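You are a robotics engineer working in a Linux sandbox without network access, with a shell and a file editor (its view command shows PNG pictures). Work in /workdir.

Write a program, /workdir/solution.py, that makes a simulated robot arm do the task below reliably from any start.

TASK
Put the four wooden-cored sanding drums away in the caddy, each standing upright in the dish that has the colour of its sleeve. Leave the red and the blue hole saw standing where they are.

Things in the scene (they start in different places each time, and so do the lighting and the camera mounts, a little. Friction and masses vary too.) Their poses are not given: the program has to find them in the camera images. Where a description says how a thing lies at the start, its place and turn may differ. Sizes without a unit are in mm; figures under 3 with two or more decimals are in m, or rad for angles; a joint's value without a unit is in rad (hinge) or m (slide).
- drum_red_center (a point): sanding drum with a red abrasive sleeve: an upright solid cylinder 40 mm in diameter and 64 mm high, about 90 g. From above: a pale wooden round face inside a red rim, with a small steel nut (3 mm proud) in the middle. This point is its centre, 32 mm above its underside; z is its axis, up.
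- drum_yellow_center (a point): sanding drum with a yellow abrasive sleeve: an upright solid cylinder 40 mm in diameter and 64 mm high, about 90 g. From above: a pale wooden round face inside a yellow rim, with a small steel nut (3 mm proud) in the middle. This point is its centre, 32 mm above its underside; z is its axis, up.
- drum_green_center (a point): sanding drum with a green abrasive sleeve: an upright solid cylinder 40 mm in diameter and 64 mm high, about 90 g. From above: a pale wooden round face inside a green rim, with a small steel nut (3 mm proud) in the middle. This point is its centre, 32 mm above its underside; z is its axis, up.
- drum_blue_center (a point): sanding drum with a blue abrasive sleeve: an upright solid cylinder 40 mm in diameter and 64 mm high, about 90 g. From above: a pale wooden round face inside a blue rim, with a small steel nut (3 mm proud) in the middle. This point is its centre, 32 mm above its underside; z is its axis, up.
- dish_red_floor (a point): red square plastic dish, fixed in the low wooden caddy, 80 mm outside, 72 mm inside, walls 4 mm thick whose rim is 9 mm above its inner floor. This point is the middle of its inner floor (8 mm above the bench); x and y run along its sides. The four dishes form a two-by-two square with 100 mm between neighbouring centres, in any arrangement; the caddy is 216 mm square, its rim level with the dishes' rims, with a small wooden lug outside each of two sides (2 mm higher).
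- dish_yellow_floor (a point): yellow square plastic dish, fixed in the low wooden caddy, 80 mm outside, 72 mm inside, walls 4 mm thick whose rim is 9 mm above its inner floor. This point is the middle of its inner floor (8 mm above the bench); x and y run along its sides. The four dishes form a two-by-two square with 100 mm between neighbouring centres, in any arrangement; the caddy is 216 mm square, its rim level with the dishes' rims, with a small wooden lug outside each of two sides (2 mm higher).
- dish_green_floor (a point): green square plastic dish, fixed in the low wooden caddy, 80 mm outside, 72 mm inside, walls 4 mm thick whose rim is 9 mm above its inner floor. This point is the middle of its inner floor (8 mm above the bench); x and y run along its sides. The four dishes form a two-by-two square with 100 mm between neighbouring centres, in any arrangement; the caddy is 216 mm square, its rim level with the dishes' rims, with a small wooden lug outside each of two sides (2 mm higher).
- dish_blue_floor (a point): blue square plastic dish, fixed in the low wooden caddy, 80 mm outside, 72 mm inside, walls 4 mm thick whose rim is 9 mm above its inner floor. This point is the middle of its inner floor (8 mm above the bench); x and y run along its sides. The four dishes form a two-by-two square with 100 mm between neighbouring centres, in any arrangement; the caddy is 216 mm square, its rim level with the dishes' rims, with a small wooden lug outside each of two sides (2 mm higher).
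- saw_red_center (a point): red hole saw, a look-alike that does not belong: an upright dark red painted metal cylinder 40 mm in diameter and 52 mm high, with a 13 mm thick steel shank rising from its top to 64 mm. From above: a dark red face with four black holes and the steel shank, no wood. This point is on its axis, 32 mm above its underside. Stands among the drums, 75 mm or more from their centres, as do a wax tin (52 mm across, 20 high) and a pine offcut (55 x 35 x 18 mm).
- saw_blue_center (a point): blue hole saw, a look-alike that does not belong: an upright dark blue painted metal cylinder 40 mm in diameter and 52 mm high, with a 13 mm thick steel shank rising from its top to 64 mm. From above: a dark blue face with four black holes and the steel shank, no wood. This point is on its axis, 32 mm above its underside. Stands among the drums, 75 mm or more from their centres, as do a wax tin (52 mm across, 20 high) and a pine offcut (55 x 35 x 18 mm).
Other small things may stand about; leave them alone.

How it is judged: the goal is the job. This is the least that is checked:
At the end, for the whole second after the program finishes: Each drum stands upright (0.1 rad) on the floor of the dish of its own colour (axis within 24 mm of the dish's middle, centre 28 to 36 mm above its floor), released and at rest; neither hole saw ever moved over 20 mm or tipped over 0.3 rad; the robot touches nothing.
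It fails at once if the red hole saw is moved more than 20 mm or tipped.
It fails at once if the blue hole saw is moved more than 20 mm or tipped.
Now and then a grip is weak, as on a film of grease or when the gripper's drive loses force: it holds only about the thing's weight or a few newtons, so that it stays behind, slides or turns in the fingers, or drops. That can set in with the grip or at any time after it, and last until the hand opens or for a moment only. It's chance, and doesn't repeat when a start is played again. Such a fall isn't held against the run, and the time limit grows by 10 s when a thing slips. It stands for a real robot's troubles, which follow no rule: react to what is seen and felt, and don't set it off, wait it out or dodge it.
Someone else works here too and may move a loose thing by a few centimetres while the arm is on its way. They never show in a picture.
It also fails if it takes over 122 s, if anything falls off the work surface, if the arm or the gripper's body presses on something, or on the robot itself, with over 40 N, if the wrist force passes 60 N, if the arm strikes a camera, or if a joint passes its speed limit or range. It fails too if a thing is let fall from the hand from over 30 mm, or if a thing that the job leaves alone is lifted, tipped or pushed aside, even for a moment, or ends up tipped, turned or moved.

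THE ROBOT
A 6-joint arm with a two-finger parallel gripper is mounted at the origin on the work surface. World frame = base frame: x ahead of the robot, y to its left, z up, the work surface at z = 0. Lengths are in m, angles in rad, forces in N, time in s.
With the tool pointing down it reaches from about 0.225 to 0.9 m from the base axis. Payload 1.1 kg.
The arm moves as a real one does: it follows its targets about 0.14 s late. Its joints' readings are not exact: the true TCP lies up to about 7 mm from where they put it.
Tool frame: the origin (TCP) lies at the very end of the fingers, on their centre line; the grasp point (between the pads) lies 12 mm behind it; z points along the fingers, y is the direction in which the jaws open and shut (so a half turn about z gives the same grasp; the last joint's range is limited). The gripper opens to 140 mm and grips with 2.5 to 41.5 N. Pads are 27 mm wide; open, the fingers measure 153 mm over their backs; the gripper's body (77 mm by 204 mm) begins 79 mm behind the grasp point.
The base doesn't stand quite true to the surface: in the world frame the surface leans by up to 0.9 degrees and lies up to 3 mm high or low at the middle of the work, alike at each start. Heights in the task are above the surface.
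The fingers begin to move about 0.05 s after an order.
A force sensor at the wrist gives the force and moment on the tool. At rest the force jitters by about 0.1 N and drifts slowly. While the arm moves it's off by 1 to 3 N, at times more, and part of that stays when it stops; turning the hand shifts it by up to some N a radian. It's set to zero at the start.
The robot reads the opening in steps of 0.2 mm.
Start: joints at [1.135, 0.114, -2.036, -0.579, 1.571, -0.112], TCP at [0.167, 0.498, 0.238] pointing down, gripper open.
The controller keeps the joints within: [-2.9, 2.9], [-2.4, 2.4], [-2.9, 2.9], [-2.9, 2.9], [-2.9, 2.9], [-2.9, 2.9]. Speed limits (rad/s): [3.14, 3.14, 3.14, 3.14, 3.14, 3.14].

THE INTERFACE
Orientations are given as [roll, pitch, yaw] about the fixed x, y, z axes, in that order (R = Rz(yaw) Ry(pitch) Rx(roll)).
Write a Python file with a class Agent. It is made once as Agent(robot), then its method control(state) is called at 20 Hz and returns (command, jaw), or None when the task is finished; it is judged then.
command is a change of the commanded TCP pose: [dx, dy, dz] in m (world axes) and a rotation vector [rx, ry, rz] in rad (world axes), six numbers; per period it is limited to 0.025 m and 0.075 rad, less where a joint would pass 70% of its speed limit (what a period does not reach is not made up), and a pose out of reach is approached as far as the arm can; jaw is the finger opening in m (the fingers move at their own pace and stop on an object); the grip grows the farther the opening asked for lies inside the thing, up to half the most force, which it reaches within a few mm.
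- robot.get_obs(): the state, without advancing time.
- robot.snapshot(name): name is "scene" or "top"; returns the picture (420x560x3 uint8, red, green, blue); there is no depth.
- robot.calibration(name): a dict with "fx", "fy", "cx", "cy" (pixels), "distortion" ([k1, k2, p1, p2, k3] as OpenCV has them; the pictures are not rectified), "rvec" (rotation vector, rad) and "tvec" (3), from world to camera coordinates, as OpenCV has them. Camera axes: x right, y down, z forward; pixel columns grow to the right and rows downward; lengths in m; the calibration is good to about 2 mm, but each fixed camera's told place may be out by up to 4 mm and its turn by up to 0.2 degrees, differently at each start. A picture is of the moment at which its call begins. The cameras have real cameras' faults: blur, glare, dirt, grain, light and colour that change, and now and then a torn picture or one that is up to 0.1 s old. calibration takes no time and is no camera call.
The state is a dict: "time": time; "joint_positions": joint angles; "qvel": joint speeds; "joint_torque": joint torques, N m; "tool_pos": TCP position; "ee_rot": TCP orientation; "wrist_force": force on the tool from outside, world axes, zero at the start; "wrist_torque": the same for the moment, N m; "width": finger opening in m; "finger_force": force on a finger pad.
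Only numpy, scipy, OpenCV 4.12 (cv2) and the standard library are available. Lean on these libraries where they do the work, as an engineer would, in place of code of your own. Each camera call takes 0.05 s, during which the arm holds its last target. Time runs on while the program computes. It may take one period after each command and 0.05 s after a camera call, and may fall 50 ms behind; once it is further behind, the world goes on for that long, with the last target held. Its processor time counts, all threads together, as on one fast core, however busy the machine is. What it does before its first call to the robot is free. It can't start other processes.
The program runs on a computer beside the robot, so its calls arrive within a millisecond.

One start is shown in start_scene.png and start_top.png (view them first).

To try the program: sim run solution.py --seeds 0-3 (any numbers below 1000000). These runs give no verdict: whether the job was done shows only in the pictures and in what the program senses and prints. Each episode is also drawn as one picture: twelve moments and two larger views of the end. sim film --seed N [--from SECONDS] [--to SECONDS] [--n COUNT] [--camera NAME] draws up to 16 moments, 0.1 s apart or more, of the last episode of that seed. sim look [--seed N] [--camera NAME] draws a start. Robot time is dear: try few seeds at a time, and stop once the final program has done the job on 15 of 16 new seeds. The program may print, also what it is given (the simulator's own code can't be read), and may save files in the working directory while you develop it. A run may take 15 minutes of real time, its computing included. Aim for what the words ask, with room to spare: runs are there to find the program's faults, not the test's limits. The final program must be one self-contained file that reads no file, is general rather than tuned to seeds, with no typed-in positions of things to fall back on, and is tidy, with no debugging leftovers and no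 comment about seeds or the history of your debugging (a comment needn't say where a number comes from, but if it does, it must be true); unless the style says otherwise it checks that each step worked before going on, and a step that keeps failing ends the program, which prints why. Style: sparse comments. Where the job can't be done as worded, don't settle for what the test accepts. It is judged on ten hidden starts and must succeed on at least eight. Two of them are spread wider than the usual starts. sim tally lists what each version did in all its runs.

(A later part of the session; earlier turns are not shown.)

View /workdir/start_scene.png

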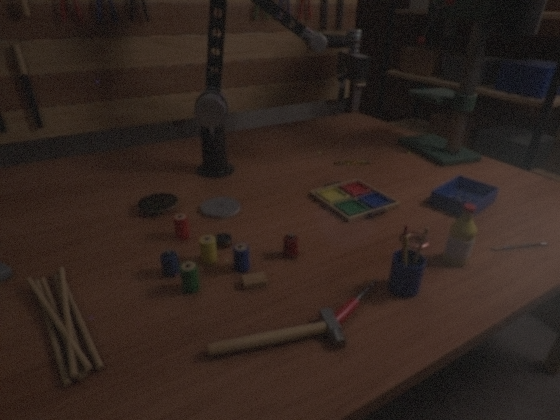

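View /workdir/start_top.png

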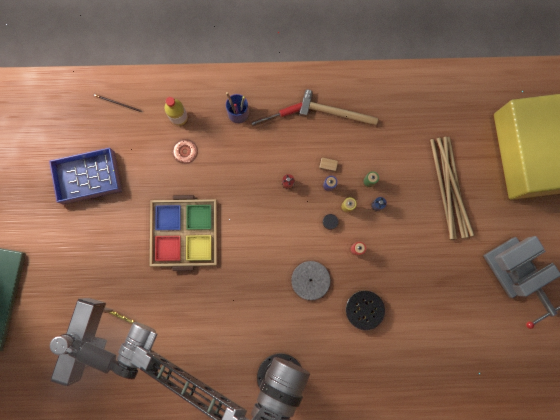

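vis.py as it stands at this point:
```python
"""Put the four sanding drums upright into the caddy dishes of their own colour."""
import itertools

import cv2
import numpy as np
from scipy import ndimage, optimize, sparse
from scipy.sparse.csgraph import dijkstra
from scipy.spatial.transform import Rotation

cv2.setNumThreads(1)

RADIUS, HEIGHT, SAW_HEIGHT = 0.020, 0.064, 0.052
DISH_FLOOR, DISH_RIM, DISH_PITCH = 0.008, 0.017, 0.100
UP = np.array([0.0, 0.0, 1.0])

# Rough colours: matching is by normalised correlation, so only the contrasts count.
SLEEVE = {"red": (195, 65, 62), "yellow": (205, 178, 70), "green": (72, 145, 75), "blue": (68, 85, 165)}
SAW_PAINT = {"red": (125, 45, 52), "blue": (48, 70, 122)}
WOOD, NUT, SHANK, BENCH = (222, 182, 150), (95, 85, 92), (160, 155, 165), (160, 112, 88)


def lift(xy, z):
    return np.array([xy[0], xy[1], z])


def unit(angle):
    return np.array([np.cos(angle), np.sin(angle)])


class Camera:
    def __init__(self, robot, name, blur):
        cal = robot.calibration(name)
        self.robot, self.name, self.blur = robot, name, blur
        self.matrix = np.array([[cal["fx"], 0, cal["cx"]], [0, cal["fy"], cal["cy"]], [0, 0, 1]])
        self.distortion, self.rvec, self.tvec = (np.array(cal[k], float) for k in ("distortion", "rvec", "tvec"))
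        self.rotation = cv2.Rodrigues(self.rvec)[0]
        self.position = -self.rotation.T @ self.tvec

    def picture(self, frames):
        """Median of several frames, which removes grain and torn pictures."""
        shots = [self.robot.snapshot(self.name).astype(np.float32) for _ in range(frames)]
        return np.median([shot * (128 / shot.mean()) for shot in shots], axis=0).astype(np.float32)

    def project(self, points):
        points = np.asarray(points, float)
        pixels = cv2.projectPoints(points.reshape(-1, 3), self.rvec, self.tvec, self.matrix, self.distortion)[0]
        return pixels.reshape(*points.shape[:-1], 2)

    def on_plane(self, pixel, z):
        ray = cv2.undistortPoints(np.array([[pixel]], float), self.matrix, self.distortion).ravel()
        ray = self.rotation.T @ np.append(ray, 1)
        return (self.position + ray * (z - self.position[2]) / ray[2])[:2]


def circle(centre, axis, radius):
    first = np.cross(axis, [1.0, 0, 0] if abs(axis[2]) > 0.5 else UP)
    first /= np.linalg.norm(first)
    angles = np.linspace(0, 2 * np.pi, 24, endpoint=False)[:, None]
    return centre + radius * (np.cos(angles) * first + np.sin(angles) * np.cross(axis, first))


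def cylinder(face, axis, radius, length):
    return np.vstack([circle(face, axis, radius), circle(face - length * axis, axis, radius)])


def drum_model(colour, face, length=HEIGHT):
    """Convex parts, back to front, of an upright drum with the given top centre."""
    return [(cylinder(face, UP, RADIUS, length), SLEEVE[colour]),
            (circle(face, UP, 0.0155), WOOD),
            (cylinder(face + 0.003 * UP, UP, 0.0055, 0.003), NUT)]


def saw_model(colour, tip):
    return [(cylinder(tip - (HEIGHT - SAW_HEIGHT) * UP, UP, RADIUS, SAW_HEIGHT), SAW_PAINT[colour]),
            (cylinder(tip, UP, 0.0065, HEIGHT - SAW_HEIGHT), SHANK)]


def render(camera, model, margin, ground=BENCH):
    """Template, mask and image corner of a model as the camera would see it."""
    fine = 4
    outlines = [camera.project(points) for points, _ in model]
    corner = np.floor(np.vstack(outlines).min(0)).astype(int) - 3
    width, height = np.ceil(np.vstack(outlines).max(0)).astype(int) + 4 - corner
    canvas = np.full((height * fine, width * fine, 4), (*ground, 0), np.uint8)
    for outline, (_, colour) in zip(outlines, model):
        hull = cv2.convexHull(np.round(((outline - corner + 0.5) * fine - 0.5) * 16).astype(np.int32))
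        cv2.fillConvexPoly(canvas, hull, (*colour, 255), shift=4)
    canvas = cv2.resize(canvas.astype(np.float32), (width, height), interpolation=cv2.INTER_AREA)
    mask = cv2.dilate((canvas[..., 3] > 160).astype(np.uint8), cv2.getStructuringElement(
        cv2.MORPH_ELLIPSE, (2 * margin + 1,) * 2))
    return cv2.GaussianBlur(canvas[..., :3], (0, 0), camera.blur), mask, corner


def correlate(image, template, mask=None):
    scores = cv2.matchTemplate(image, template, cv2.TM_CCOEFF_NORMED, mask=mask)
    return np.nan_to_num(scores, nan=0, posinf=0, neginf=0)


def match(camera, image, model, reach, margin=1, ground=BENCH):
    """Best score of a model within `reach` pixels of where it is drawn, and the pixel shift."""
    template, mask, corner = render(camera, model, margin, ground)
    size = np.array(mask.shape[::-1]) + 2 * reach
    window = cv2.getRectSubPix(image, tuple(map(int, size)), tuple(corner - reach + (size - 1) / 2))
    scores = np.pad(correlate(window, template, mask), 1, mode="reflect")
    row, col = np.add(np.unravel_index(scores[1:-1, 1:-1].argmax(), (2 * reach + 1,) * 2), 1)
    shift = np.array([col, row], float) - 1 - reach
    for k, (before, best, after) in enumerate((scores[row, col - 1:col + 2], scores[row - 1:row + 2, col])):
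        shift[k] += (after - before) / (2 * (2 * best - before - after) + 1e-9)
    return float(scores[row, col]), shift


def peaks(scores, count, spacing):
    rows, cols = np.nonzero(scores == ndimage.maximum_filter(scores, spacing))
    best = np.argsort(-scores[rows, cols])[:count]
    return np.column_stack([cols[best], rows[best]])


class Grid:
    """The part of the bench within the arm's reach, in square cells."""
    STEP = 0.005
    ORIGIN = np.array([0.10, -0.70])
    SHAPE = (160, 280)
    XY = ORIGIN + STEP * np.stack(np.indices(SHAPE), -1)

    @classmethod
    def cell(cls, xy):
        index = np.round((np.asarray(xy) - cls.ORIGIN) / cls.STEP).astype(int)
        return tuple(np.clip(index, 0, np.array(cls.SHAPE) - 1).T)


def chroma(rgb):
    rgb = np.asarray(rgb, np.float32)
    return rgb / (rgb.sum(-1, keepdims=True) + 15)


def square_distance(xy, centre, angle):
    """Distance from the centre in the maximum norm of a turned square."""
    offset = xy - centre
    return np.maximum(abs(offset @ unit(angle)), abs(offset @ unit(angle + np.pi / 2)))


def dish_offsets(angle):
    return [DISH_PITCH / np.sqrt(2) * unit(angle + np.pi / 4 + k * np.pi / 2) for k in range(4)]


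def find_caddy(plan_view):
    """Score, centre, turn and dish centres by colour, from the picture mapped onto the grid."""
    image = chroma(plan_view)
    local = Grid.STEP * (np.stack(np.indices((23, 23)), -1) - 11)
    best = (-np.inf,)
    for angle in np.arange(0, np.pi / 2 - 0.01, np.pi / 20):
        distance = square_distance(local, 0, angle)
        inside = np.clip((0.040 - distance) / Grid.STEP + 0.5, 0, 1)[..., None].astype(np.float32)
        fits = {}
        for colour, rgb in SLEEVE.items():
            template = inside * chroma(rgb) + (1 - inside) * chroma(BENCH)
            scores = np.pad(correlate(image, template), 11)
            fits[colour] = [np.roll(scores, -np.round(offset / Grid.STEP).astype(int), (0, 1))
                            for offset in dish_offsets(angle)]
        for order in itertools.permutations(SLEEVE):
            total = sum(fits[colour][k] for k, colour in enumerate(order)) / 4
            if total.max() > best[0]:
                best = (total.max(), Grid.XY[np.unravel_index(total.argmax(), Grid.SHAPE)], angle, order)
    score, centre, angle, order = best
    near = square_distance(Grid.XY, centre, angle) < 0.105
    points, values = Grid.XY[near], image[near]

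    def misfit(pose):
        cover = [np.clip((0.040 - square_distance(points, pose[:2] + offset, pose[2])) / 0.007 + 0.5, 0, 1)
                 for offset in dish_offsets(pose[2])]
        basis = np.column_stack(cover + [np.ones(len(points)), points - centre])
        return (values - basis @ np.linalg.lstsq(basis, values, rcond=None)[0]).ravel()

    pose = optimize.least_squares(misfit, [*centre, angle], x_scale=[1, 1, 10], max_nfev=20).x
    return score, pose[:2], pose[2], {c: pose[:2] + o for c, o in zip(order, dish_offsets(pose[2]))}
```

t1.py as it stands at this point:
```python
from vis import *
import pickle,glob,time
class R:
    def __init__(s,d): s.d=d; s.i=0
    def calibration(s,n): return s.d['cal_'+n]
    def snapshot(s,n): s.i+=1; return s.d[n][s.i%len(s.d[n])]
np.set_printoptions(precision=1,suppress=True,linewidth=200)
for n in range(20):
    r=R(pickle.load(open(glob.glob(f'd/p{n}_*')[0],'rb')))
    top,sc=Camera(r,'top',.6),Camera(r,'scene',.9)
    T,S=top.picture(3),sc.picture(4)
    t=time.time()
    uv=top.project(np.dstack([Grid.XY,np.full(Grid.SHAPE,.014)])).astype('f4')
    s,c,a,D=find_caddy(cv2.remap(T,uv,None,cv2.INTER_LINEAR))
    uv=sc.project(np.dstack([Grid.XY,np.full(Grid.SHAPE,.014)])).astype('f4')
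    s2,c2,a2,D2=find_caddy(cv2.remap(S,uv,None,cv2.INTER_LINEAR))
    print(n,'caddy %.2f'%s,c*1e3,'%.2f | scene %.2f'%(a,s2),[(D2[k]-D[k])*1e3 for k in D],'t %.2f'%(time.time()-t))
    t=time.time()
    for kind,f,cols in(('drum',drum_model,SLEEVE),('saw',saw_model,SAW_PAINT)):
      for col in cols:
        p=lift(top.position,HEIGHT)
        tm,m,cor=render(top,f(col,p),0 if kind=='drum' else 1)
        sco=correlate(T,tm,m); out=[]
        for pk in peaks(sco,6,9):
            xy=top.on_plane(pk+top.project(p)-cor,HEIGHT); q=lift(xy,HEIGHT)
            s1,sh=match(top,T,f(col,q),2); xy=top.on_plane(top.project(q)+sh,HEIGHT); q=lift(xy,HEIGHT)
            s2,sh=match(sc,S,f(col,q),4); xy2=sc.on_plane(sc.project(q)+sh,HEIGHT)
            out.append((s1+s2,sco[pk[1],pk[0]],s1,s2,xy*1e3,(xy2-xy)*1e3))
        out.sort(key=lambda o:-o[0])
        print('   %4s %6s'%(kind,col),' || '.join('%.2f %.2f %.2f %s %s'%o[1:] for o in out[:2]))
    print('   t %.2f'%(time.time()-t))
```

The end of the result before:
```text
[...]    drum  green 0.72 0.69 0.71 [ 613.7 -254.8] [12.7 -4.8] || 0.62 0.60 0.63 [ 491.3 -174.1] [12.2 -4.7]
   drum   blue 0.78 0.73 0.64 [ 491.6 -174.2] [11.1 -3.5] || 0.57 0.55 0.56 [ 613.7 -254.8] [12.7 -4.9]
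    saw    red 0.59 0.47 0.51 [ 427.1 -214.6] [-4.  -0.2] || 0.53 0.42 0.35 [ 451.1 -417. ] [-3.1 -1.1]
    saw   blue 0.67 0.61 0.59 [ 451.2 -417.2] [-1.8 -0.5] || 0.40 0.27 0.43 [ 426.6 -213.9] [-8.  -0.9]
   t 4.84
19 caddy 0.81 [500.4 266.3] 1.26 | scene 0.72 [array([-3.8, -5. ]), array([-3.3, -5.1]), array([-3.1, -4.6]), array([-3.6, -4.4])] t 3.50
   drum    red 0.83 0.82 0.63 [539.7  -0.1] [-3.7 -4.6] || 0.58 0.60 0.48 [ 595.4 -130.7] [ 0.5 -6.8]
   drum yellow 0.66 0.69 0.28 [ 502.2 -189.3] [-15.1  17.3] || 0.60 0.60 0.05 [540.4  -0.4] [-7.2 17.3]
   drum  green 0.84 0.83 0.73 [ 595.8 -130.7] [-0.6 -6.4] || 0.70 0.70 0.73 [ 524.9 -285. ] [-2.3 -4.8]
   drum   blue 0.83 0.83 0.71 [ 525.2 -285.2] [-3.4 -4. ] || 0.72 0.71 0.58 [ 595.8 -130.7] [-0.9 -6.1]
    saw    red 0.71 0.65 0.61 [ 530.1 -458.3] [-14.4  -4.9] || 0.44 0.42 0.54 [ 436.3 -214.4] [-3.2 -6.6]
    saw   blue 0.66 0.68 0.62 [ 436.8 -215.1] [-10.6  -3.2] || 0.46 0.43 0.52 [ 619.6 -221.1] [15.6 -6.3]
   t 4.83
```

```bash
cd /workdir; cat > t2.py <<'E'
from vis import *
import pickle,glob,time
class R:
    def __init__(s,d): s.d=d; s.i=0
    def calibration(s,n): return s.d['cal_'+n]
    def snapshot(s,n): s.i+=1; return s.d[n][s.i%len(s.d[n])]
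def load(n): return R(pickle.load(open(glob.glob(f'd/p{n}_*')[0],'rb')))
if __name__=='__main__':
    r=load(0); top=Camera(r,'top',.6)
    def tm(n,f):
        f();t=time.time();x=f();print(n,round(time.time()-t,4));return x
    T=tm('pic',lambda:top.picture(3))
    uv=tm('proj',lambda:top.project(np.dstack([Grid.XY,np.full(Grid.SHAPE,.014)])).astype('f4'))
    t,m,c=tm('render',lambda:render(top,drum_model('red',np.array([.3,0,.064])),0))
    s=tm('masked',lambda:correlate(T,t,m)); tm('unm',lambda:correlate(T,t[5:-5,5:-5].copy()))
    tm('peaks',lambda:peaks(s,6,9)); tm('f2d',lambda:cv2.filter2D(T,-1,t[5:-5,5:-5,0].copy()))
    tm('match',lambda:match(top,T,drum_model('red',np.array([.3,0,.064])),4))
    import cProfile; cProfile.run('find_caddy(cv2.remap(T,uv,None,cv2.INTER_LINEAR))',sort='tottime')
E
OMP_NUM_THREADS=1 python t2.py | head -28
```

```text
pic 0.0518
proj 0.0168
render 0.0015
masked 0.588
unm 0.148
peaks 0.0054
f2d 0.0055
match 0.0153
         15182 function calls (15126 primitive calls) in 1.759 seconds

   Ordered by: internal time

   ncalls  tottime  percall  cumtime  percall filename:lineno(function)
       40    1.675    0.042    1.675    0.042 {matchTemplate}
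      240    0.014    0.000    0.014    0.000 {built-in method builtins.sum}
        1    0.008    0.008    1.758    1.758 vis.py:146(find_caddy)
       32    0.007    0.000    0.008    0.000 _linalg.py:2442(lstsq)
      160    0.006    0.000    0.007    0.000 numeric.py:1219(roll)
       40    0.005    0.000    0.009    0.000 _type_check_impl.py:373(nan_to_num)
      139    0.005    0.000    0.006    0.000 vis.py:136(square_distance)
      386    0.004    0.000    0.004    0.000 {method 'reduce' of 'numpy.ufunc' objects}
       32    0.003    0.000    0.020    0.001 vis.py:168(misfit)
      915    0.002    0.000    0.002    0.000 {built-in method numpy.array}
      570    0.002    0.000    0.003    0.000 vis.py:26(unit)
       73    0.002    0.000    0.003    0.000 vis.py:142(dish_offsets)
        7    0.001    0.000    0.002    0.000 _decomp_svd.py:16(svd)
       40    0.001    0.000    0.002    0.000 _arraypad_impl.py:85(_pad_simple)
       32    0.001    0.000    0.001    0.000 _shape_base_impl.py:628(column_stack)
Traceback (most recent call last):
  File "/workdir/t2.py", line 18, in <module>
    import cProfile; cProfile.run('find_caddy(cv2.remap(T,uv,None,cv2.INTER_LINEAR))',sort='tottime')
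                     ~~~~~~~~~~~~^^^^^^^^^^^^^^^^^^^^^^^^^^^^^^^^^^^^^^^^^^^^^^^^^^^^^^^^^^^^^^^^^^^^
BrokenPipeError: [Errno 32] Broken pipe
```

```bash
cd /workdir; cat > t3.py <<'E'
from t2 import *
import re,subprocess
np.set_printoptions(precision=0,suppress=True,linewidth=200)
def fast(image,t,mask=None):
    return cv2.matchTemplate(image,t,cv2.TM_CCOEFF_NORMED,mask=mask)
pat={}
for n in range(20):
    r=load(n); top,sc=Camera(r,'top',.6),Camera(r,'scene',.9)
    T,S=top.picture(3),sc.picture(6)
    for kind,f,cols in(('drum',drum_model,SLEEVE),('saw',saw_model,SAW_PAINT)):
      for col in cols:
        p=lift(top.position,HEIGHT)
        tm,m,cor=render(top,f(col,p),0 if kind=='drum' else 1)
        sco=correlate(T[150:290,230:440].copy(),tm,m)
        o=[]
        for pk in peaks(sco,3,9):
            xy=top.on_plane(pk+(230,150)+top.project(p)-cor,HEIGHT); q=lift(xy,HEIGHT)
            s1,sh=match(top,T,f(col,q),2); xy=top.on_plane(top.project(q)+sh,HEIGHT); q=lift(xy,HEIGHT)
            s2,sh=match(sc,S,f(col,q),4); xy2=sc.on_plane(sc.project(q)+sh,HEIGHT)
            o.append((s1+s2,xy,xy2))
        _,xy,xy2=max(o,key=lambda a:a[0])
        pat.setdefault((kind,col),[]).append((n,xy,xy2))
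pickle.dump(pat,open('truth.pkl','wb'))
rows=[]
for key,L in pat.items():
    a=[];b=[]
    for n,xy,xy2 in L:
        r=load(n); top,sc=Camera(r,'top',.6),Camera(r,'scene',.9)
        a.append(cv2.getRectSubPix(top.picture(3),(23,23),tuple(top.project(lift(xy,HEIGHT)))))
        b.append(cv2.getRectSubPix(sc.picture(6)*.75,(23,31),tuple(sc.project(lift(xy2,HEIGHT))+(0,8))))
    a.append(np.median(a,0));b.append(np.median(b,0))
    print(key,'top row',a[-1][11,3:12].tolist().__repr__()[:0],a[-1][11,11:21].round().astype(int).tolist()); print('    scene col',b[-1][1:22,11].round().astype(int).tolist())
    rows+= [np.hstack(a),np.hstack(b)]
cv2.imwrite('T.png',cv2.resize(np.clip(np.vstack(rows),0,255).astype('u1')[:,:,::-1],None,fx=4,fy=4,interpolation=cv2.INTER_NEAREST))
E
python t3.py
```

View /workdir/T.png

```text
('drum', 'red') top row  [[103, 96, 104], [115, 104, 106], [167, 141, 126], [212, 175, 146], [216, 168, 141], [186, 119, 103], [164, 88, 77], [143, 92, 72], [136, 96, 74], [134, 95, 75]]
    scene col [[140, 97, 75], [143, 101, 77], [157, 116, 91], [174, 134, 108], [166, 132, 110], [142, 108, 89], [133, 99, 81], [155, 117, 100], [173, 129, 110], [168, 120, 103], [146, 93, 81], [125, 61, 54], [112, 45, 39], [106, 37, 32], [103, 35, 32], [103, 37, 33], [102, 36, 31], [100, 38, 32], [101, 35, 30], [100, 35, 30], [104, 37, 33]]
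('drum', 'yellow') top row  [[101, 92, 98], [126, 115, 114], [168, 143, 127], [203, 167, 140], [207, 168, 128], [211, 177, 115], [186, 155, 100], [144, 106, 72], [142, 100, 73], [146, 100, 75]]
    scene col [[121, 91, 68], [132, 100, 75], [156, 118, 95], [169, 143, 112], [169, 141, 109], [146, 118, 92], [128, 101, 81], [134, 110, 89], [158, 132, 103], [174, 146, 107], [180, 150, 106], [176, 146, 93], [156, 125, 72], [139, 105, 51], [133, 102, 45], [132, 100, 44], [130, 100, 45], [131, 99, 46], [129, 98, 43], [127, 94, 42], [125, 94, 42]]
('drum', 'green') top row  [[100, 91, 100], [115, 99, 103], [162, 141, 123], [192, 168, 135], [183, 168, 132], [138, 148, 108], [119, 126, 96], [127, 103, 77], [134, 98, 73], [136, 99, 74]]
    scene col [[133, 98, 75], [136, 104, 82], [147, 120, 97], [160, 136, 112], [154, 131, 106], [130, 103, 79], [117, 95, 75], [138, 117, 94], [150, 137, 109], [141, 133, 101], [108, 118, 85], [77, 87, 58], [59, 76, 48], [52, 72, 40], [50, 72, 38], [49, 70, 38], [50, 72, 39], [50, 72, 40], [51, 72, 40], [52, 69, 40], [52, 68, 40]]
('drum', 'blue') top row  [[98, 93, 99], [112, 101, 100], [161, 134, 122], [192, 159, 134], [187, 157, 142], [132, 119, 150], [112, 102, 133], [127, 98, 96], [136, 97, 79], [136, 99, 79]]
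    scene col [[137, 97, 78], [137, 99, 82], [147, 111, 97], [160, 127, 116], [151, 122, 115], [126, 101, 90], [120, 95, 81], [141, 116, 105], [155, 132, 127], [146, 127, 129], [113, 101, 111], [77, 72, 87], [56, 52, 74], [49, 48, 71], [45, 47, 69], [45, 47, 68], [44, 46, 68], [44, 46, 68], [47, 48, 68], [47, 48, 66], [45, 48, 67]]
('saw', 'red') top row  [[162, 157, 165], [154, 146, 153], [135, 109, 115], [118, 72, 75], [127, 65, 63], [131, 70, 66], [127, 86, 70], [128, 92, 72], [130, 93, 72], [133, 96, 76]]
    scene col [[129, 92, 73], [130, 91, 71], [127, 88, 70], [129, 91, 72], [133, 95, 74], [132, 96, 76], [135, 100, 81], [135, 104, 87], [132, 101, 90], [126, 95, 86], [111, 83, 72], [93, 60, 53], [89, 52, 46], [96, 55, 51], [101, 54, 52], [111, 59, 56], [106, 54, 52], [100, 47, 45], [92, 40, 38], [90, 39, 35], [88, 37, 34]]
('saw', 'blue') top row  [[158, 155, 162], [150, 146, 157], [107, 112, 130], [74, 83, 111], [75, 84, 118], [91, 88, 114], [116, 92, 91], [129, 94, 76], [131, 96, 74], [134, 98, 75]]
    scene col [[130, 93, 72], [130, 96, 72], [132, 97, 71], [132, 94, 72], [134, 96, 73], [130, 97, 80], [128, 101, 85], [130, 102, 93], [127, 102, 99], [114, 95, 95], [100, 91, 88], [74, 67, 81], [63, 61, 76], [60, 62, 78], [63, 67, 84], [62, 65, 87], [61, 66, 87], [59, 62, 80], [51, 53, 70], [46, 47, 62], [46, 45, 58]]
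```

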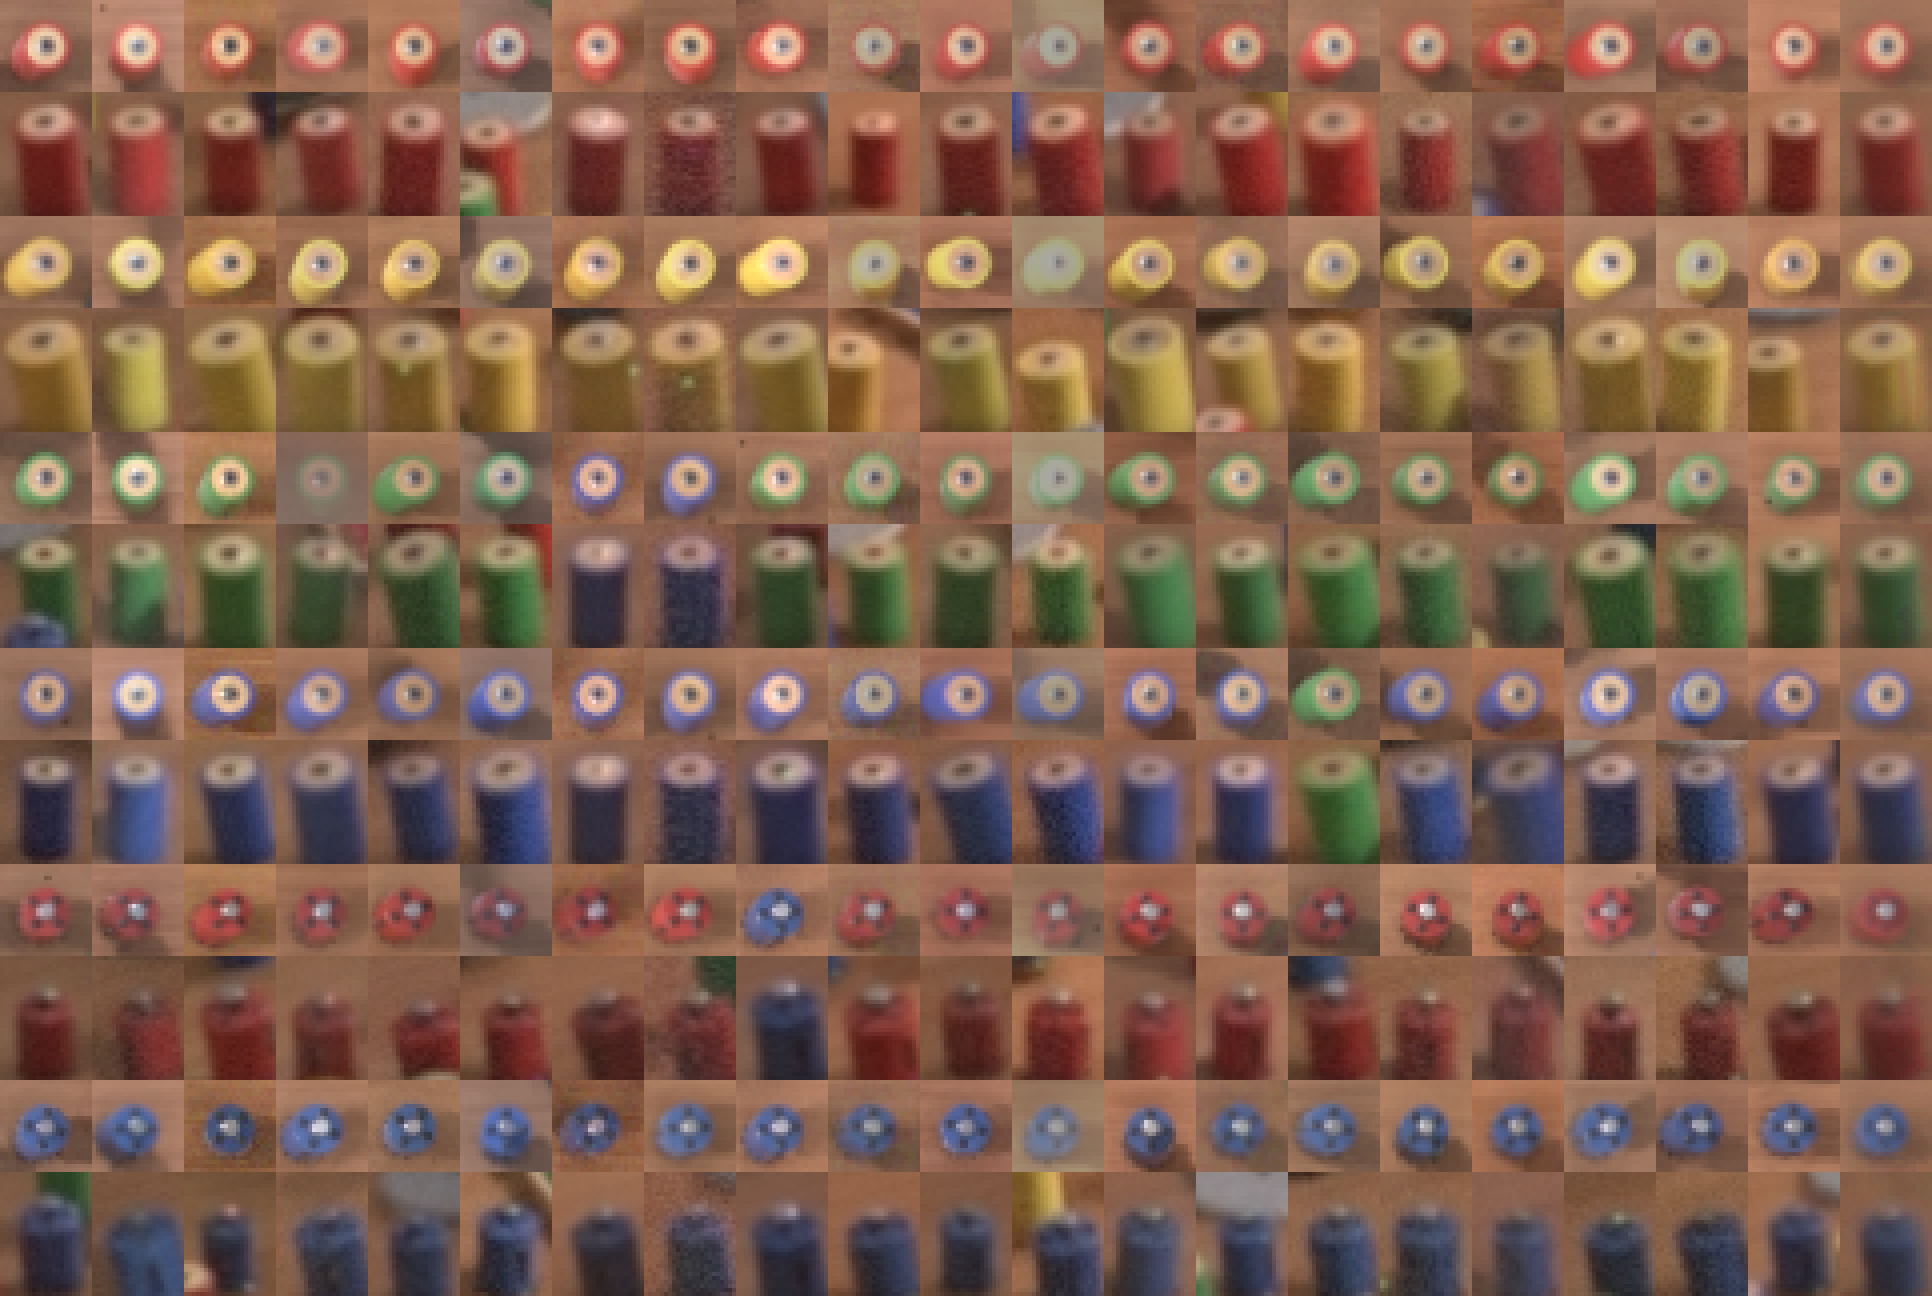

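```bash
cd /workdir; cat > t4.py <<'E'
from t2 import *
np.set_printoptions(precision=0,suppress=True,linewidth=200)
pat=pickle.load(open('truth.pkl','rb'))
bad={('drum','green'):(6,7,3),('drum','blue'):(14,),('saw','red'):(8,),('drum','red'):(5,),('drum','yellow'):(9,11,19)}
ims={}
for n in range(20):
    r=load(n); top,sc=Camera(r,'top',.6),Camera(r,'scene',.9); ims[n]=(top,sc,top.picture(3),sc.picture(6))
def fit(key,ci,blur,rw,rn,rr=.02):
    C=[];E=[]
    for n,*xy in pat[key]:
        if n in bad.get(key,()): continue
        cam,im=ims[n][ci],ims[n][2+ci]; cam.blur=blur; f=lift(xy[ci],HEIGHT)
        if key[0]=='drum': parts=[cylinder(f,UP,rr,HEIGHT),circle(f,UP,rr),circle(f,UP,rw),cylinder(f+.003*UP,UP,rn,.003)]
        else: parts=[cylinder(f-.012*UP,UP,rr,.052),circle(f-.012*UP,UP,rr),cylinder(f,UP,.0065,.012)]
        B=[]
        for k in range(len(parts)):
            t,m,c=render(cam,[(p,(255,)*3 if j==k else (0,0,0)) for j,p in enumerate(parts)],1,(0,0,0)); B.append(t[...,0][m>0]/255)
        B=np.array(B).T; B=np.c_[1-B.sum(1),B]
        v=im[c[1]:c[1]+m.shape[0],c[0]:c[0]+m.shape[1]][m>0]
        co=np.linalg.lstsq(B,v,rcond=None)[0]; C.append(co*145/co[0,0]); E.append((v-B@co).std()/(v-v.mean(0)).std())
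    return np.median(C,0),np.median(E)
for ci in(0,1):
    o=sorted((round(fit(('drum','blue'),ci,b,rw,rn)[1],3),b,rw,rn) for b in(.4,.6,.8,1,1.2) for rw in(.0145,.016,.0175) for rn in(.005,.006,.007))
    print(o[:4])
    for key in pat: print(key,fit(key,ci,*o[0][1:])[0].round().astype(int).tolist())
E
python t4.py
```

```text
[(np.float32(0.404), 0.8, 0.0145, 0.005), (np.float32(0.405), 0.6, 0.0145, 0.005), (np.float32(0.407), 0.8, 0.016, 0.005), (np.float32(0.409), 0.8, 0.0145, 0.006)]
('drum', 'red') [[145, 107, 83], [170, 85, 68], [212, 100, 93], [243, 215, 174], [89, 85, 114]]
('drum', 'yellow') [[145, 93, 74], [254, 210, 109], [295, 265, 151], [279, 233, 189], [116, 119, 134]]
('drum', 'green') [[145, 95, 77], [114, 130, 86], [124, 170, 115], [244, 193, 151], [86, 96, 116]]
('drum', 'blue') [[145, 98, 69], [103, 90, 136], [107, 113, 187], [240, 193, 149], [80, 86, 113]]
('saw', 'red') [[145, 111, 85], [150, 80, 69], [147, 75, 75], [171, 172, 174]]
('saw', 'blue') [[145, 98, 69], [100, 93, 116], [75, 88, 124], [159, 153, 159]]
[(np.float32(0.432), 1.2, 0.016, 0.005), (np.float32(0.433), 1.2, 0.0145, 0.005), (np.float32(0.433), 1.2, 0.0145, 0.006), (np.float32(0.433), 1.2, 0.016, 0.006)]
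('drum', 'red') [[145, 109, 86], [119, 45, 39], [174, 88, 74], [223, 172, 143], [114, 87, 65]]
('drum', 'yellow') [[145, 96, 74], [182, 141, 67], [304, 257, 169], [238, 196, 147], [161, 134, 110]]
('drum', 'green') [[145, 100, 80], [64, 85, 51], [140, 138, 91], [184, 165, 132], [114, 82, 60]]
('drum', 'blue') [[145, 101, 78], [53, 52, 77], [110, 89, 120], [187, 165, 153], [105, 78, 61]]
('saw', 'red') [[145, 106, 80], [102, 43, 39], [128, 76, 67], [131, 106, 89]]
('saw', 'blue') [[145, 101, 75], [56, 54, 72], [97, 87, 97], [127, 103, 93]]
```

```bash
cd /workdir; python - <<'E'
s=open('vis.py').read()
a=s.index('# Rough colours'); b=s.index('def lift')
s=s[:a]+'''# Rough colours: matching is by normalised correlation, so only the contrasts count.
SLEEVE = {"red": (205, 78, 70), "yellow": (245, 205, 92), "green": (95, 155, 90), "blue": (88, 98, 172)}
SAW_PAINT = {"red": (145, 68, 65), "blue": (76, 86, 120)}
WOOD, NUT, SHANK, BENCH = (232, 188, 150), (100, 90, 92), (160, 152, 155), (145, 100, 78)
SIDE_SHADE = 0.7
# Brightness, red-green and yellow-blue. Brightness counts less, as it changes with the light.
OPPONENT = np.array([[0.15, 0.15, 0.15], [1, -1, 0], [0.4, 0.4, -0.8]], np.float32)


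'''+s[b:]
a=s.index('def drum_model'); b=s.index('def render')
s=s[:a]+'''def drum_model(colour, face, length=HEIGHT):
    """Convex parts, back to front, of an upright drum with the given top centre."""
    return [(cylinder(face, UP, RADIUS, length), np.multiply(SLEEVE[colour], SIDE_SHADE)),
            (circle(face, UP, RADIUS), SLEEVE[colour]),
            (circle(face, UP, 0.015), WOOD),
            (cylinder(face + 0.003 * UP, UP, 0.005, 0.003), NUT)]


def saw_model(colour, tip):
    face = tip - (HEIGHT - SAW_HEIGHT) * UP
    return [(cylinder(face, UP, RADIUS, SAW_HEIGHT), np.multiply(SAW_PAINT[colour], SIDE_SHADE)),
            (circle(face, UP, RADIUS), SAW_PAINT[colour]),
            (cylinder(tip, UP, 0.0065, HEIGHT - SAW_HEIGHT), SHANK)]


'''+s[b:]
s=s.replace("(*colour, 255), shift","(*map(float, colour), 255), shift")
a=s.index('def correlate'); b=s.index('def peaks')
s=s[:a]+'''def correlate(image, templates, mask):
    """Normalised correlation, indexed by the template's corner (much faster than cv2.matchTemplate)."""
    def slide(source, kernel):
        return cv2.filter2D(source, -1, kernel, anchor=(0, 0))

    add = np.ones((1, 3), np.float32)
    mask = mask.astype(np.float32)
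    image = image - image.mean((0, 1))
    energy = slide(cv2.transform(image ** 2, add), mask) - cv2.transform(slide(image, mask) ** 2, add) / mask.sum()
    spread = np.sqrt(np.maximum(energy, 0) + 4 * mask.sum())
    results = []
    for template in templates:
        kernel = (template - template[mask > 0].mean(0)) * mask[..., None]
        kernel /= np.linalg.norm(kernel)
        results.append(sum(map(slide, cv2.split(image), cv2.split(kernel))) / spread)
    return results


def opponent(rgb):
    return cv2.transform(rgb, OPPONENT)


def match(camera, image, model, reach, margin=1, ground=BENCH):
    """Best score of a model within `reach` pixels of where it is drawn, and the pixel shift."""
    template, mask, corner = render(camera, model, margin, ground)
    size = np.array(mask.shape[::-1]) + 2 * reach
    window = cv2.getRectSubPix(image, tuple(map(int, size)), tuple(corner - reach + (size - 1) / 2))
    scores = correlate(opponent(window), [opponent(template)], mask)[0][:2 * reach + 1, :2 * reach + 1]
    row, col = np.unravel_index(scores.argmax(), scores.shape)
    shift = np.array([col, row], float) - reach
    scores = np.pad(scores, 1, mode="reflect")
    for k, (before, best, after) in enumerate((scores[row + 1, col:col + 3], scores[row:row + 3, col + 1])):
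        shift[k] += (after - before) / (2 * (2 * best - before - after) + 1e-9)
    return float(scores.max()), shift


'''+s[b:]
s=s.replace("return rgb / (rgb.sum","return 255 * rgb / (rgb.sum")
s=s.replace('''        fits = {}
        for colour, rgb in SLEEVE.items():
            template = inside * chroma(rgb) + (1 - inside) * chroma(BENCH)
            scores = np.pad(correlate(image, template), 11)
            fits[colour] = [np.roll(scores, -np.round(offset / Grid.STEP).astype(int), (0, 1))
                            for offset in dish_offsets(angle)]
''','''        templates = [inside * chroma(rgb) + (1 - inside) * chroma(BENCH) for rgb in SLEEVE.values()]
        shifts = [11 - np.round(offset / Grid.STEP).astype(int) for offset in dish_offsets(angle)]
        fits = {colour: [np.roll(scores, shift, (0, 1)) for shift in shifts]
                for colour, scores in zip(SLEEVE, correlate(image, templates, np.ones((23, 23))))}
''')
open('vis.py','w').write(s)
s=open('t1.py').read()
s=s.replace("sco=correlate(T,tm,m)","sco=correlate(opponent(T),[opponent(tm)],m)[0]").replace(".6)",".7)").replace(".9)","1.1)")
s=s.replace("print('   %4s","print('   %4s").replace("'%.2f %.2f %.2f %s %s'%o[1:] for o in out[:2]","['%.2f %.2f %.2f %s %s'%out[0][1:],'%.2f %.2f %.2f'%out[1][1:4]]")
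open('t1.py','w').write(s)
E
OMP_NUM_THREADS=1 python t1.py | sed 's/array//g'
```

```text
0 caddy 0.86 [457.7 201. ] 0.06 | scene 0.77 [([ 6.2, -3.3]), ([ 6.2, -2.5]), ([ 5.4, -2.5]), ([ 5.4, -3.3])] t 4.84
   drum    red 0.92 0.90 0.78 [ 573.3 -249.8] [6.  1.3] || 0.44 0.25 0.25
   drum yellow 0.89 0.82 0.65 [ 572.3 -383.7] [6.4 2.8] || 0.62 0.41 0.21
   drum  green 0.92 0.88 0.66 [ 480.5 -138.7] [4.7 2.7] || 0.56 0.54 0.68
   drum   blue 0.90 0.83 0.86 [523.1 -14.1] [4.6 0.1] || 0.54 0.55 0.60
    saw    red 0.67 0.71 0.64 [526.1 -83.8] [3.3 1.4] || 0.53 0.35 0.24
    saw   blue 0.76 0.85 0.63 [ 551.4 -180.2] [4.6 2. ] || 0.56 0.46 0.47
   t 3.41
1 caddy 0.82 [509.5 284. ] 0.31 | scene 0.74 [([ 11.6, -15.7]), ([ 11.5, -15.2]), ([ 11. , -15.4]), ([ 11.2, -15.8])] t 4.84
   drum    red 0.96 0.93 0.69 [ 533.6 -125.4] [ 16.2 -13. ] || 0.52 0.44 0.48
   drum yellow 0.90 0.87 0.67 [ 412.4 -127. ] [13.7 -9.7] || 0.70 0.46 0.13
   drum  green 0.84 0.80 0.81 [515.5 -23.4] [  8.1 -11.7] || 0.48 0.50 0.63
   drum   blue 0.93 0.80 0.86 [585.   -5.2] [ 11.9 -12.1] || 0.53 0.55 0.64
    saw    red 0.71 0.71 0.36 [ 412.  -332.4] [ 17.3 -11. ] || 0.50 0.56 0.41
    saw   blue 0.78 0.77 0.75 [ 513.6 -434.1] [12.4 -9.6] || 0.61 0.67 0.32
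   t 3.49
2 caddy 0.77 [493.7 303.4] 1.28 | scene 0.73 [([-4.9, -0.3]), ([-5.1, -0.2]), ([-5.2, -0.5]), ([-5. , -0.6])] t 4.88
   drum    red 0.87 0.88 0.78 [539.8 -68.4] [-1.6 -2. ] || 0.52 0.29 0.25
   drum yellow 0.88 0.82 0.67 [ 553.4 -421.3] [0.4 1.5] || 0.59 0.39 0.22
   drum  green 0.80 0.86 0.84 [ 672.8 -169.8] [-0.9 -1.3] || 0.50 0.56 0.67
   drum   blue 0.93 0.91 0.86 [ 500.4 -305.5] [-1.2  1.4] || 0.51 0.61 0.69
    saw    red 0.63 0.55 0.59 [ 622.2 -339.4] [ 0.2 -1.5] || 0.47 0.52 0.59
    saw   blue 0.85 0.87 0.74 [469.7   3.8] [-5.1  4.7] || 0.55 0.63 0.42
   t 3.48
3 caddy 0.81 [542.2 255. ] 1.23 | scene 0.72 [([-8.6,  3.8]), ([-11.6,   4.9]), ([-12.6,   2. ]), ([-9.7,  0.9])] t 4.94
   drum    red 0.92 0.91 0.77 [ 376.6 -276.4] [-13.3   0.3] || 0.46 0.42 0.39
   drum yellow 0.89 0.82 0.68 [ 674.8 -196.6] [-5.3 -2.4] || 0.65 0.49 0.29
   drum  green 0.82 0.77 0.86 [640.   65.2] [-7.7  0.5] || 0.50 0.55 0.72
   drum   blue 0.86 0.87 0.86 [ 589.8 -279.3] [-8.1 -1.3] || 0.48 0.50 0.68
    saw    red 0.46 0.55 0.66 [ 376.4 -273.8] [-22.4  -0.7] || 0.71 0.69 0.45
    saw   blue 0.72 0.84 0.79 [ 522.  -379.2] [-11.2  -0.8] || 0.55 0.54 0.54
   t 3.46
4 caddy 0.80 [579.8 268.1] 1.27 | scene 0.69 [([-2.9,  1.5]), ([-1.4,  1. ]), ([-0.9,  2.6]), ([-2.5,  3.1])] t 4.87
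   drum    red 0.93 0.92 0.75 [694.4 -19. ] [4.4 1.3] || 0.49 0.29 0.22
   drum yellow 0.90 0.81 0.61 [ 620.9 -199.1] [4.6 1.5] || 0.61 0.40 0.28
   drum  green 0.85 0.86 0.83 [ 575.4 -410.8] [6.3 0.1] || 0.56 0.57 0.70
   drum   blue 0.94 0.92 0.86 [ 406.1 -284.3] [-1.1  2.4] || 0.49 0.55 0.64
    saw    red 0.51 0.52 0.63 [692.5 -18. ] [-0.   4.6] || 0.61 0.60 0.28
    saw   blue 0.83 0.84 0.74 [ 438.5 -189.4] [-7.3  4.9] || 0.61 0.66 0.49
   t 3.50
5 caddy 0.87 [544.1 130.7] 1.42 | scene 0.71 [([ 6. , -3.3]), ([ 4.5, -3.1]), ([ 4.3, -4.5]), ([ 5.8, -4.8])] t 4.88
   drum    red 0.93 0.92 0.46 [ 454.2 -152.4] [-6.3 14.5] || 0.44 0.40 0.55
   drum yellow 0.89 0.87 0.54 [ 588.7 -164.7] [ 6.7 -0.6] || 0.53 0.38 0.17
   drum  green 0.90 0.84 0.83 [ 512.6 -194.1] [ 5.7 -3.4] || 0.48 0.53 0.65
   drum   blue 0.92 0.86 0.83 [ 604.6 -316. ] [ 7.  -2.1] || 0.49 0.51 0.62
    saw    red 0.70 0.68 0.40 [ 425.2 -279.4] [ 0.  -1.5] || 0.40 0.48 0.28
    saw   blue 0.74 0.79 0.77 [582.5 -46.1] [ 3.5 -1.9] || 0.66 0.65 0.29
   t 3.57
6 caddy 0.83 [558.3 289.1] -0.09 | scene 0.43 [([-116.1, -189. ]), ([  82.9, -208.8]), ([3.3, 1.2]), ([ 3.1, -1. ])] t 4.96
   drum    red 0.91 0.87 0.69 [603.1  30.8] [5.4 0.3] || 0.47 0.27 0.18
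   drum yellow 0.82 0.80 0.63 [ 614.8 -229.6] [7.2 1. ] || 0.57 0.41 0.03
   drum  green 0.83 0.82 0.85 [ 441.9 -239.3] [2.9 2.3] || 0.61 0.54 0.74
   drum   blue 0.93 0.81 0.83 [589.5 -46.5] [4.6 0.4] || 0.45 0.47 0.72
    saw    red 0.53 0.57 0.66 [601.8  31.5] [0.  4.3] || 0.63 0.57 0.56
    saw   blue 0.81 0.83 0.78 [ 468.7 -341.1] [1.8 3. ] || 0.52 0.58 0.38
   t 3.51
7 caddy 0.84 [480.1 349.7] 1.38 | scene 0.65 [([2.5, 2.8]), ([-1. ,  3.5]), ([-1.7,  0.1]), ([ 1.8, -0.7])] t 4.94
   drum    red 0.95 0.95 0.70 [580.4  39.9] [1.8 3.3] || 0.52 0.46 -0.02
   drum yellow 0.84 0.81 0.53 [ 624.4 -226.5] [3.3 1.7] || 0.64 0.47 0.18
   drum  green 0.89 0.89 0.62 [ 410.8 -321.7] [-4.5  7.3] || 0.51 0.56 0.78
   drum   blue 0.89 0.90 0.84 [601.6 -67.6] [3.  1.2] || 0.47 0.56 0.58
    saw    red 0.47 0.50 0.65 [579.1  39.9] [-5.6  9.2] || 0.61 0.56 0.41
    saw   blue 0.77 0.85 0.78 [ 454.9 -233.6] [-1.6  3.8] || 0.59 0.69 0.49
   t 3.49
8 caddy 0.83 [482.7 255.2] 0.20 | scene 0.74 [([14., -9.]), ([14. , -9.2]), ([14.3, -9.2]), ([14.2, -8.9])] t 4.90
   drum    red 0.89 0.90 0.82 [ 412.8 -229.3] [12.9 -1. ] || 0.45 0.30 0.18
   drum yellow 0.86 0.82 0.70 [ 547.8 -424.6] [13.6  0.7] || 0.59 0.43 0.10
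   drum  green 0.85 0.81 0.88 [ 543.  -146.5] [13.7 -2.6] || 0.58 0.62 0.70
   drum   blue 0.91 0.91 0.84 [ 641.2 -236.4] [14.1 -2. ] || 0.49 0.51 0.68
    saw    red 0.49 0.55 0.67 [ 412.3 -227.4] [ 3.2 -0.6] || 0.69 0.72 0.15
    saw   blue 0.78 0.85 0.80 [ 595.1 -325.5] [12.3  0.1] || 0.59 0.66 0.39
   t 3.77
9 caddy 0.79 [591.3 215.6] 0.19 | scene 0.76 [([-2.3,  0.1]), ([-2.6,  1.6]), ([-4.1,  1.3]), ([-3.9, -0.2])] t 5.05
   drum    red 0.93 0.89 0.61 [436.5  53.5] [-8.5  2.1] || 0.53 0.45 0.39
   drum yellow 0.81 0.65 0.49 [640.8  -1.9] [-4.   0.1] || 0.45 0.26 0.21
   drum  green 0.86 0.78 0.84 [ 483.4 -133.3] [-4.2  0.1] || 0.48 0.43 0.15
   drum   blue 0.80 0.77 0.85 [ 515.9 -201.5] [-4.7  1.1] || 0.44 0.31 0.61
    saw    red 0.67 0.64 0.62 [ 602.4 -318.1] [-1.8 -1.2] || 0.38 0.38 0.52
    saw   blue 0.78 0.83 0.80 [ 467.9 -329.1] [-4.2  0.9] || 0.45 0.46 0.79
   t 3.55
10 caddy 0.75 [569.3 192.4] 1.32 | scene 0.69 [([ 6.5, -2.3]), ([ 6.5, -2.3]), ([ 6.6, -2.3]), ([ 6.5, -2.2])] t 5.00
   drum    red 0.92 0.91 0.68 [ 594.7 -186.2] [7.  0.8] || 0.48 0.27 0.20
   drum yellow 0.82 0.78 0.60 [ 404.9 -350.1] [7.1 2.7] || 0.68 0.45 0.17
   drum  green 0.91 0.84 0.84 [663.  -16.7] [ 6.9 -0.6] || 0.47 0.56 0.69
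   drum   blue 0.85 0.87 0.84 [ 423.6 -476.6] [6.8 3. ] || 0.57 0.58 0.72
    saw    red 0.69 0.71 0.64 [ 424.7 -184.1] [6.5 1.1] || 0.47 0.53 0.60
    saw   blue 0.88 0.84 0.83 [460.7 -29.3] [2.8 2.8] || 0.60 0.58 0.46
   t 3.54
11 caddy 0.70 [477. 278.] 1.25 | scene 0.74 [([ 6.2, -5.9]), ([ 5.7, -5.8]), ([ 5.5, -6.3]), ([ 6. , -6.4])] t 4.92
   drum    red 0.86 0.73 0.64 [ 512.3 -348.6] [ 8.1 -0.2] || 0.51 0.34 0.21
   drum yellow 0.76 0.50 0.36 [ 477.5 -249.2] [ 2.  -0.2] || 0.52 0.39 0.13
   drum  green 0.71 0.54 0.87 [ 467.6 -109.8] [ 6.5 -2.6] || 0.50 0.36 0.16
   drum   blue 0.89 0.87 0.83 [ 417.3 -374.7] [ 4.4 -1.1] || 0.48 0.46 0.61
    saw    red 0.69 0.67 0.60 [580.  -60.6] [ 5.4 -3.2] || 0.59 0.44 0.21
    saw   blue 0.76 0.83 0.78 [ 561.6 -250.4] [ 6.2 -2.8] || 0.56 0.65 0.52
   t 3.55
12 caddy 0.77 [583.9 163.5] 1.34 | scene 0.74 [([ 14.2, -11.6]), ([ 13.7, -11.5]), ([ 13.6, -12. ]), ([ 14.1, -12.1])] t 4.88
   drum    red 0.90 0.89 0.63 [ 466.  -111.8] [ 9.5 -4.1] || 0.57 0.44 0.13
   drum yellow 0.84 0.81 0.59 [ 594.3 -365.1] [14.6 -3.2] || 0.61 0.43 0.19
   drum  green 0.83 0.82 0.83 [ 478.5 -390.9] [11.5 -2.8] || 0.49 0.55 0.66
   drum   blue 0.88 0.88 0.84 [544.7 -56.8] [10.7 -6.2] || 0.44 0.52 0.58
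    saw    red 0.64 0.70 0.39 [ 570.9 -198.6] [11.  -6.7] || 0.54 0.58 0.47
    saw   blue 0.85 0.84 0.79 [668.9 -50.3] [10.2 -7.3] || 0.61 0.68 0.42
   t 3.58
13 caddy 0.86 [557.3 246.6] 1.40 | scene 0.71 [([ 4.3, -5.7]), ([ 4.1, -5.6]), ([ 4.1, -5.8]), ([ 4.3, -5.8])] t 5.14
   drum    red 0.91 0.89 0.74 [ 497.1 -346.8] [ 1.2 -0.5] || 0.50 0.25 0.26
   drum yellow 0.83 0.81 0.46 [ 402.3 -309.2] [-0.9  2.9] || 0.52 0.40 0.19
   drum  green 0.89 0.85 0.85 [ 495.1 -235.2] [-0.6  0.3] || 0.49 0.54 0.72
   drum   blue 0.85 0.83 0.86 [597.9 -60.7] [-0.6 -2.1] || 0.57 0.59 0.66
    saw    red 0.72 0.76 0.66 [640.7  -4.2] [-0.1 -4.3] || 0.44 0.55 0.53
    saw   blue 0.78 0.86 0.74 [ 449.3 -171.4] [-5.2  0.8] || 0.52 0.64 0.46
   t 3.65
14 caddy 0.74 [462.8 143.9] 0.25 | scene 0.67 [([ 5.6, -2.5]), ([ 5.6, -2.3]), ([ 5.4, -2.4]), ([ 5.5, -2.5])] t 5.09
   drum    red 0.94 0.92 0.72 [ 656.3 -270.4] [ 8.3 -3.2] || 0.46 0.32 0.23
   drum yellow 0.90 0.87 0.54 [ 604.3 -123.7] [ 7.4 -2.1] || 0.44 0.29 0.18
   drum  green 0.84 0.85 0.85 [ 494.3 -396.8] [ 4.3 -0.9] || 0.51 0.52 0.71
   drum   blue 0.93 0.84 0.85 [686.8  17.8] [ 4.6 -3.5] || 0.45 0.30 0.51
    saw    red 0.66 0.65 0.53 [ 541.9 -326.2] [ 5.6 -3.2] || 0.46 0.54 0.53
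    saw   blue 0.77 0.83 0.78 [ 425.5 -313.4] [ 3.3 -0.6] || 0.56 0.61 0.45
   t 3.72
15 caddy 0.81 [587.  248.6] 1.25 | scene 0.76 [([ 9. , -9.3]), ([ 8.7, -9.3]), ([ 8.6, -9.5]), ([ 8.9, -9.6])] t 5.01
   drum    red 0.94 0.91 0.69 [428.6 -64.9] [ 8.5 -2.6] || 0.51 0.41 0.10
   drum yellow 0.89 0.87 0.57 [ 359.7 -365.1] [ 5.9 -2.4] || 0.58 0.43 0.15
   drum  green 0.84 0.81 0.85 [ 454.5 -226.6] [ 6.1 -3.2] || 0.48 0.52 0.63
   drum   blue 0.91 0.87 0.85 [ 409.6 -305.9] [ 5.5 -2. ] || 0.50 0.54 0.66
    saw    red 0.73 0.77 0.53 [600.3 -43.8] [ 5.3 -5.5] || 0.50 0.55 0.50
    saw   blue 0.82 0.84 0.78 [ 607.  -164.8] [ 7.1 -5.3] || 0.65 0.68 0.41
   t 3.47
16 caddy 0.84 [536.5 117.5] 1.46 | scene 0.77 [([13.8,  3.2]), ([13. ,  3.3]), ([12.9,  2.5]), ([13.7,  2.4])] t 4.89
   drum    red 0.92 0.88 0.61 [ 514.8 -349.3] [12.6  6.2] || 0.53 0.47 0.08
   drum yellow 0.90 0.86 0.47 [ 515.8 -260.5] [14.2  5.3] || 0.56 0.41 0.16
   drum  green 0.85 0.83 0.84 [ 430.8 -184.6] [9.7 7.8] || 0.47 0.56 0.59
   drum   blue 0.90 0.89 0.77 [ 586.4 -403.1] [11.7  5.8] || 0.52 0.56 0.68
    saw    red 0.64 0.67 0.37 [635.7 -66.6] [12.   1.9] || 0.47 0.54 0.42
    saw   blue 0.87 0.81 0.79 [ 485.7 -130.9] [10.8  6.8] || 0.51 0.66 0.37
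   t 3.44
17 caddy 0.83 [493.1 179.8] 1.48 | scene 0.68 [([ 12.4, -14. ]), ([ 13.4, -14. ]), ([ 13.5, -13.1]), ([ 12.5, -13. ])] t 5.00
   drum    red 0.91 0.87 0.71 [ 513.3 -418.6] [13.7 -8.2] || 0.61 0.48 0.04
   drum yellow 0.91 0.83 0.57 [ 612.5 -269.7] [13.  -8.7] || 0.56 0.46 0.05
   drum  green 0.92 0.90 0.84 [ 573.8 -342.9] [13.2 -8.2] || 0.51 0.52 0.75
   drum   blue 0.91 0.89 0.84 [ 486.7 -111.9] [12.7 -9. ] || 0.51 0.56 0.66
    saw    red 0.67 0.66 0.60 [529.8 -56.8] [12.9 -9.6] || 0.39 0.51 0.58
    saw   blue 0.75 0.87 0.71 [ 473.1 -301.9] [ 5.9 -4.6] || 0.65 0.66 0.36
   t 3.55
18 caddy 0.80 [484.9 285.2] 1.27 | scene 0.68 [([13.6, -9.1]), ([12.9, -8.8]), ([12.7, -9.5]), ([13.4, -9.8])] t 4.97
   drum    red 0.93 0.86 0.68 [ 466.3 -294.6] [12.4 -0.1] || 0.51 0.43 0.06
   drum yellow 0.87 0.69 0.51 [647.5 -20.5] [12.7 -4.5] || 0.59 0.37 0.15
   drum  green 0.87 0.78 0.81 [ 613.7 -254.8] [11.6 -2.6] || 0.48 0.48 0.38
   drum   blue 0.82 0.81 0.83 [ 491.4 -174.2] [10.6 -1.4] || 0.44 0.43 0.58
    saw    red 0.69 0.66 0.49 [ 427.1 -214.4] [ 9.3 -2.7] || 0.41 0.51 0.47
    saw   blue 0.73 0.81 0.76 [ 450.9 -416.8] [11.1 -0.9] || 0.57 0.69 0.44
   t 3.58
19 caddy 0.80 [500.4 266.3] 1.26 | scene 0.72 [([-3.8, -5. ]), ([-3.3, -5.1]), ([-3.1, -4.6]), ([-3.6, -4.4])] t 4.95
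   drum    red 0.92 0.89 0.70 [539.7   0.2] [-3.2 -4.1] || 0.49 0.49 0.37
   drum yellow 0.89 0.82 0.51 [ 501.  -188.6] [-4.8 -1.8] || 0.61 0.45 0.13
   drum  green 0.85 0.86 0.83 [ 596.1 -130.9] [-2.7 -4.5] || 0.48 0.54 0.71
   drum   blue 0.83 0.86 0.86 [ 525.1 -285.3] [-3.7 -2.7] || 0.51 0.58 0.70
    saw    red 0.54 0.59 0.66 [539.5   0.5] [-10.3  -0.4] || 0.62 0.55 0.54
    saw   blue 0.79 0.87 0.83 [ 437.  -215.7] [-8.8 -2.1] || 0.65 0.68 0.48
   t 3.52
```

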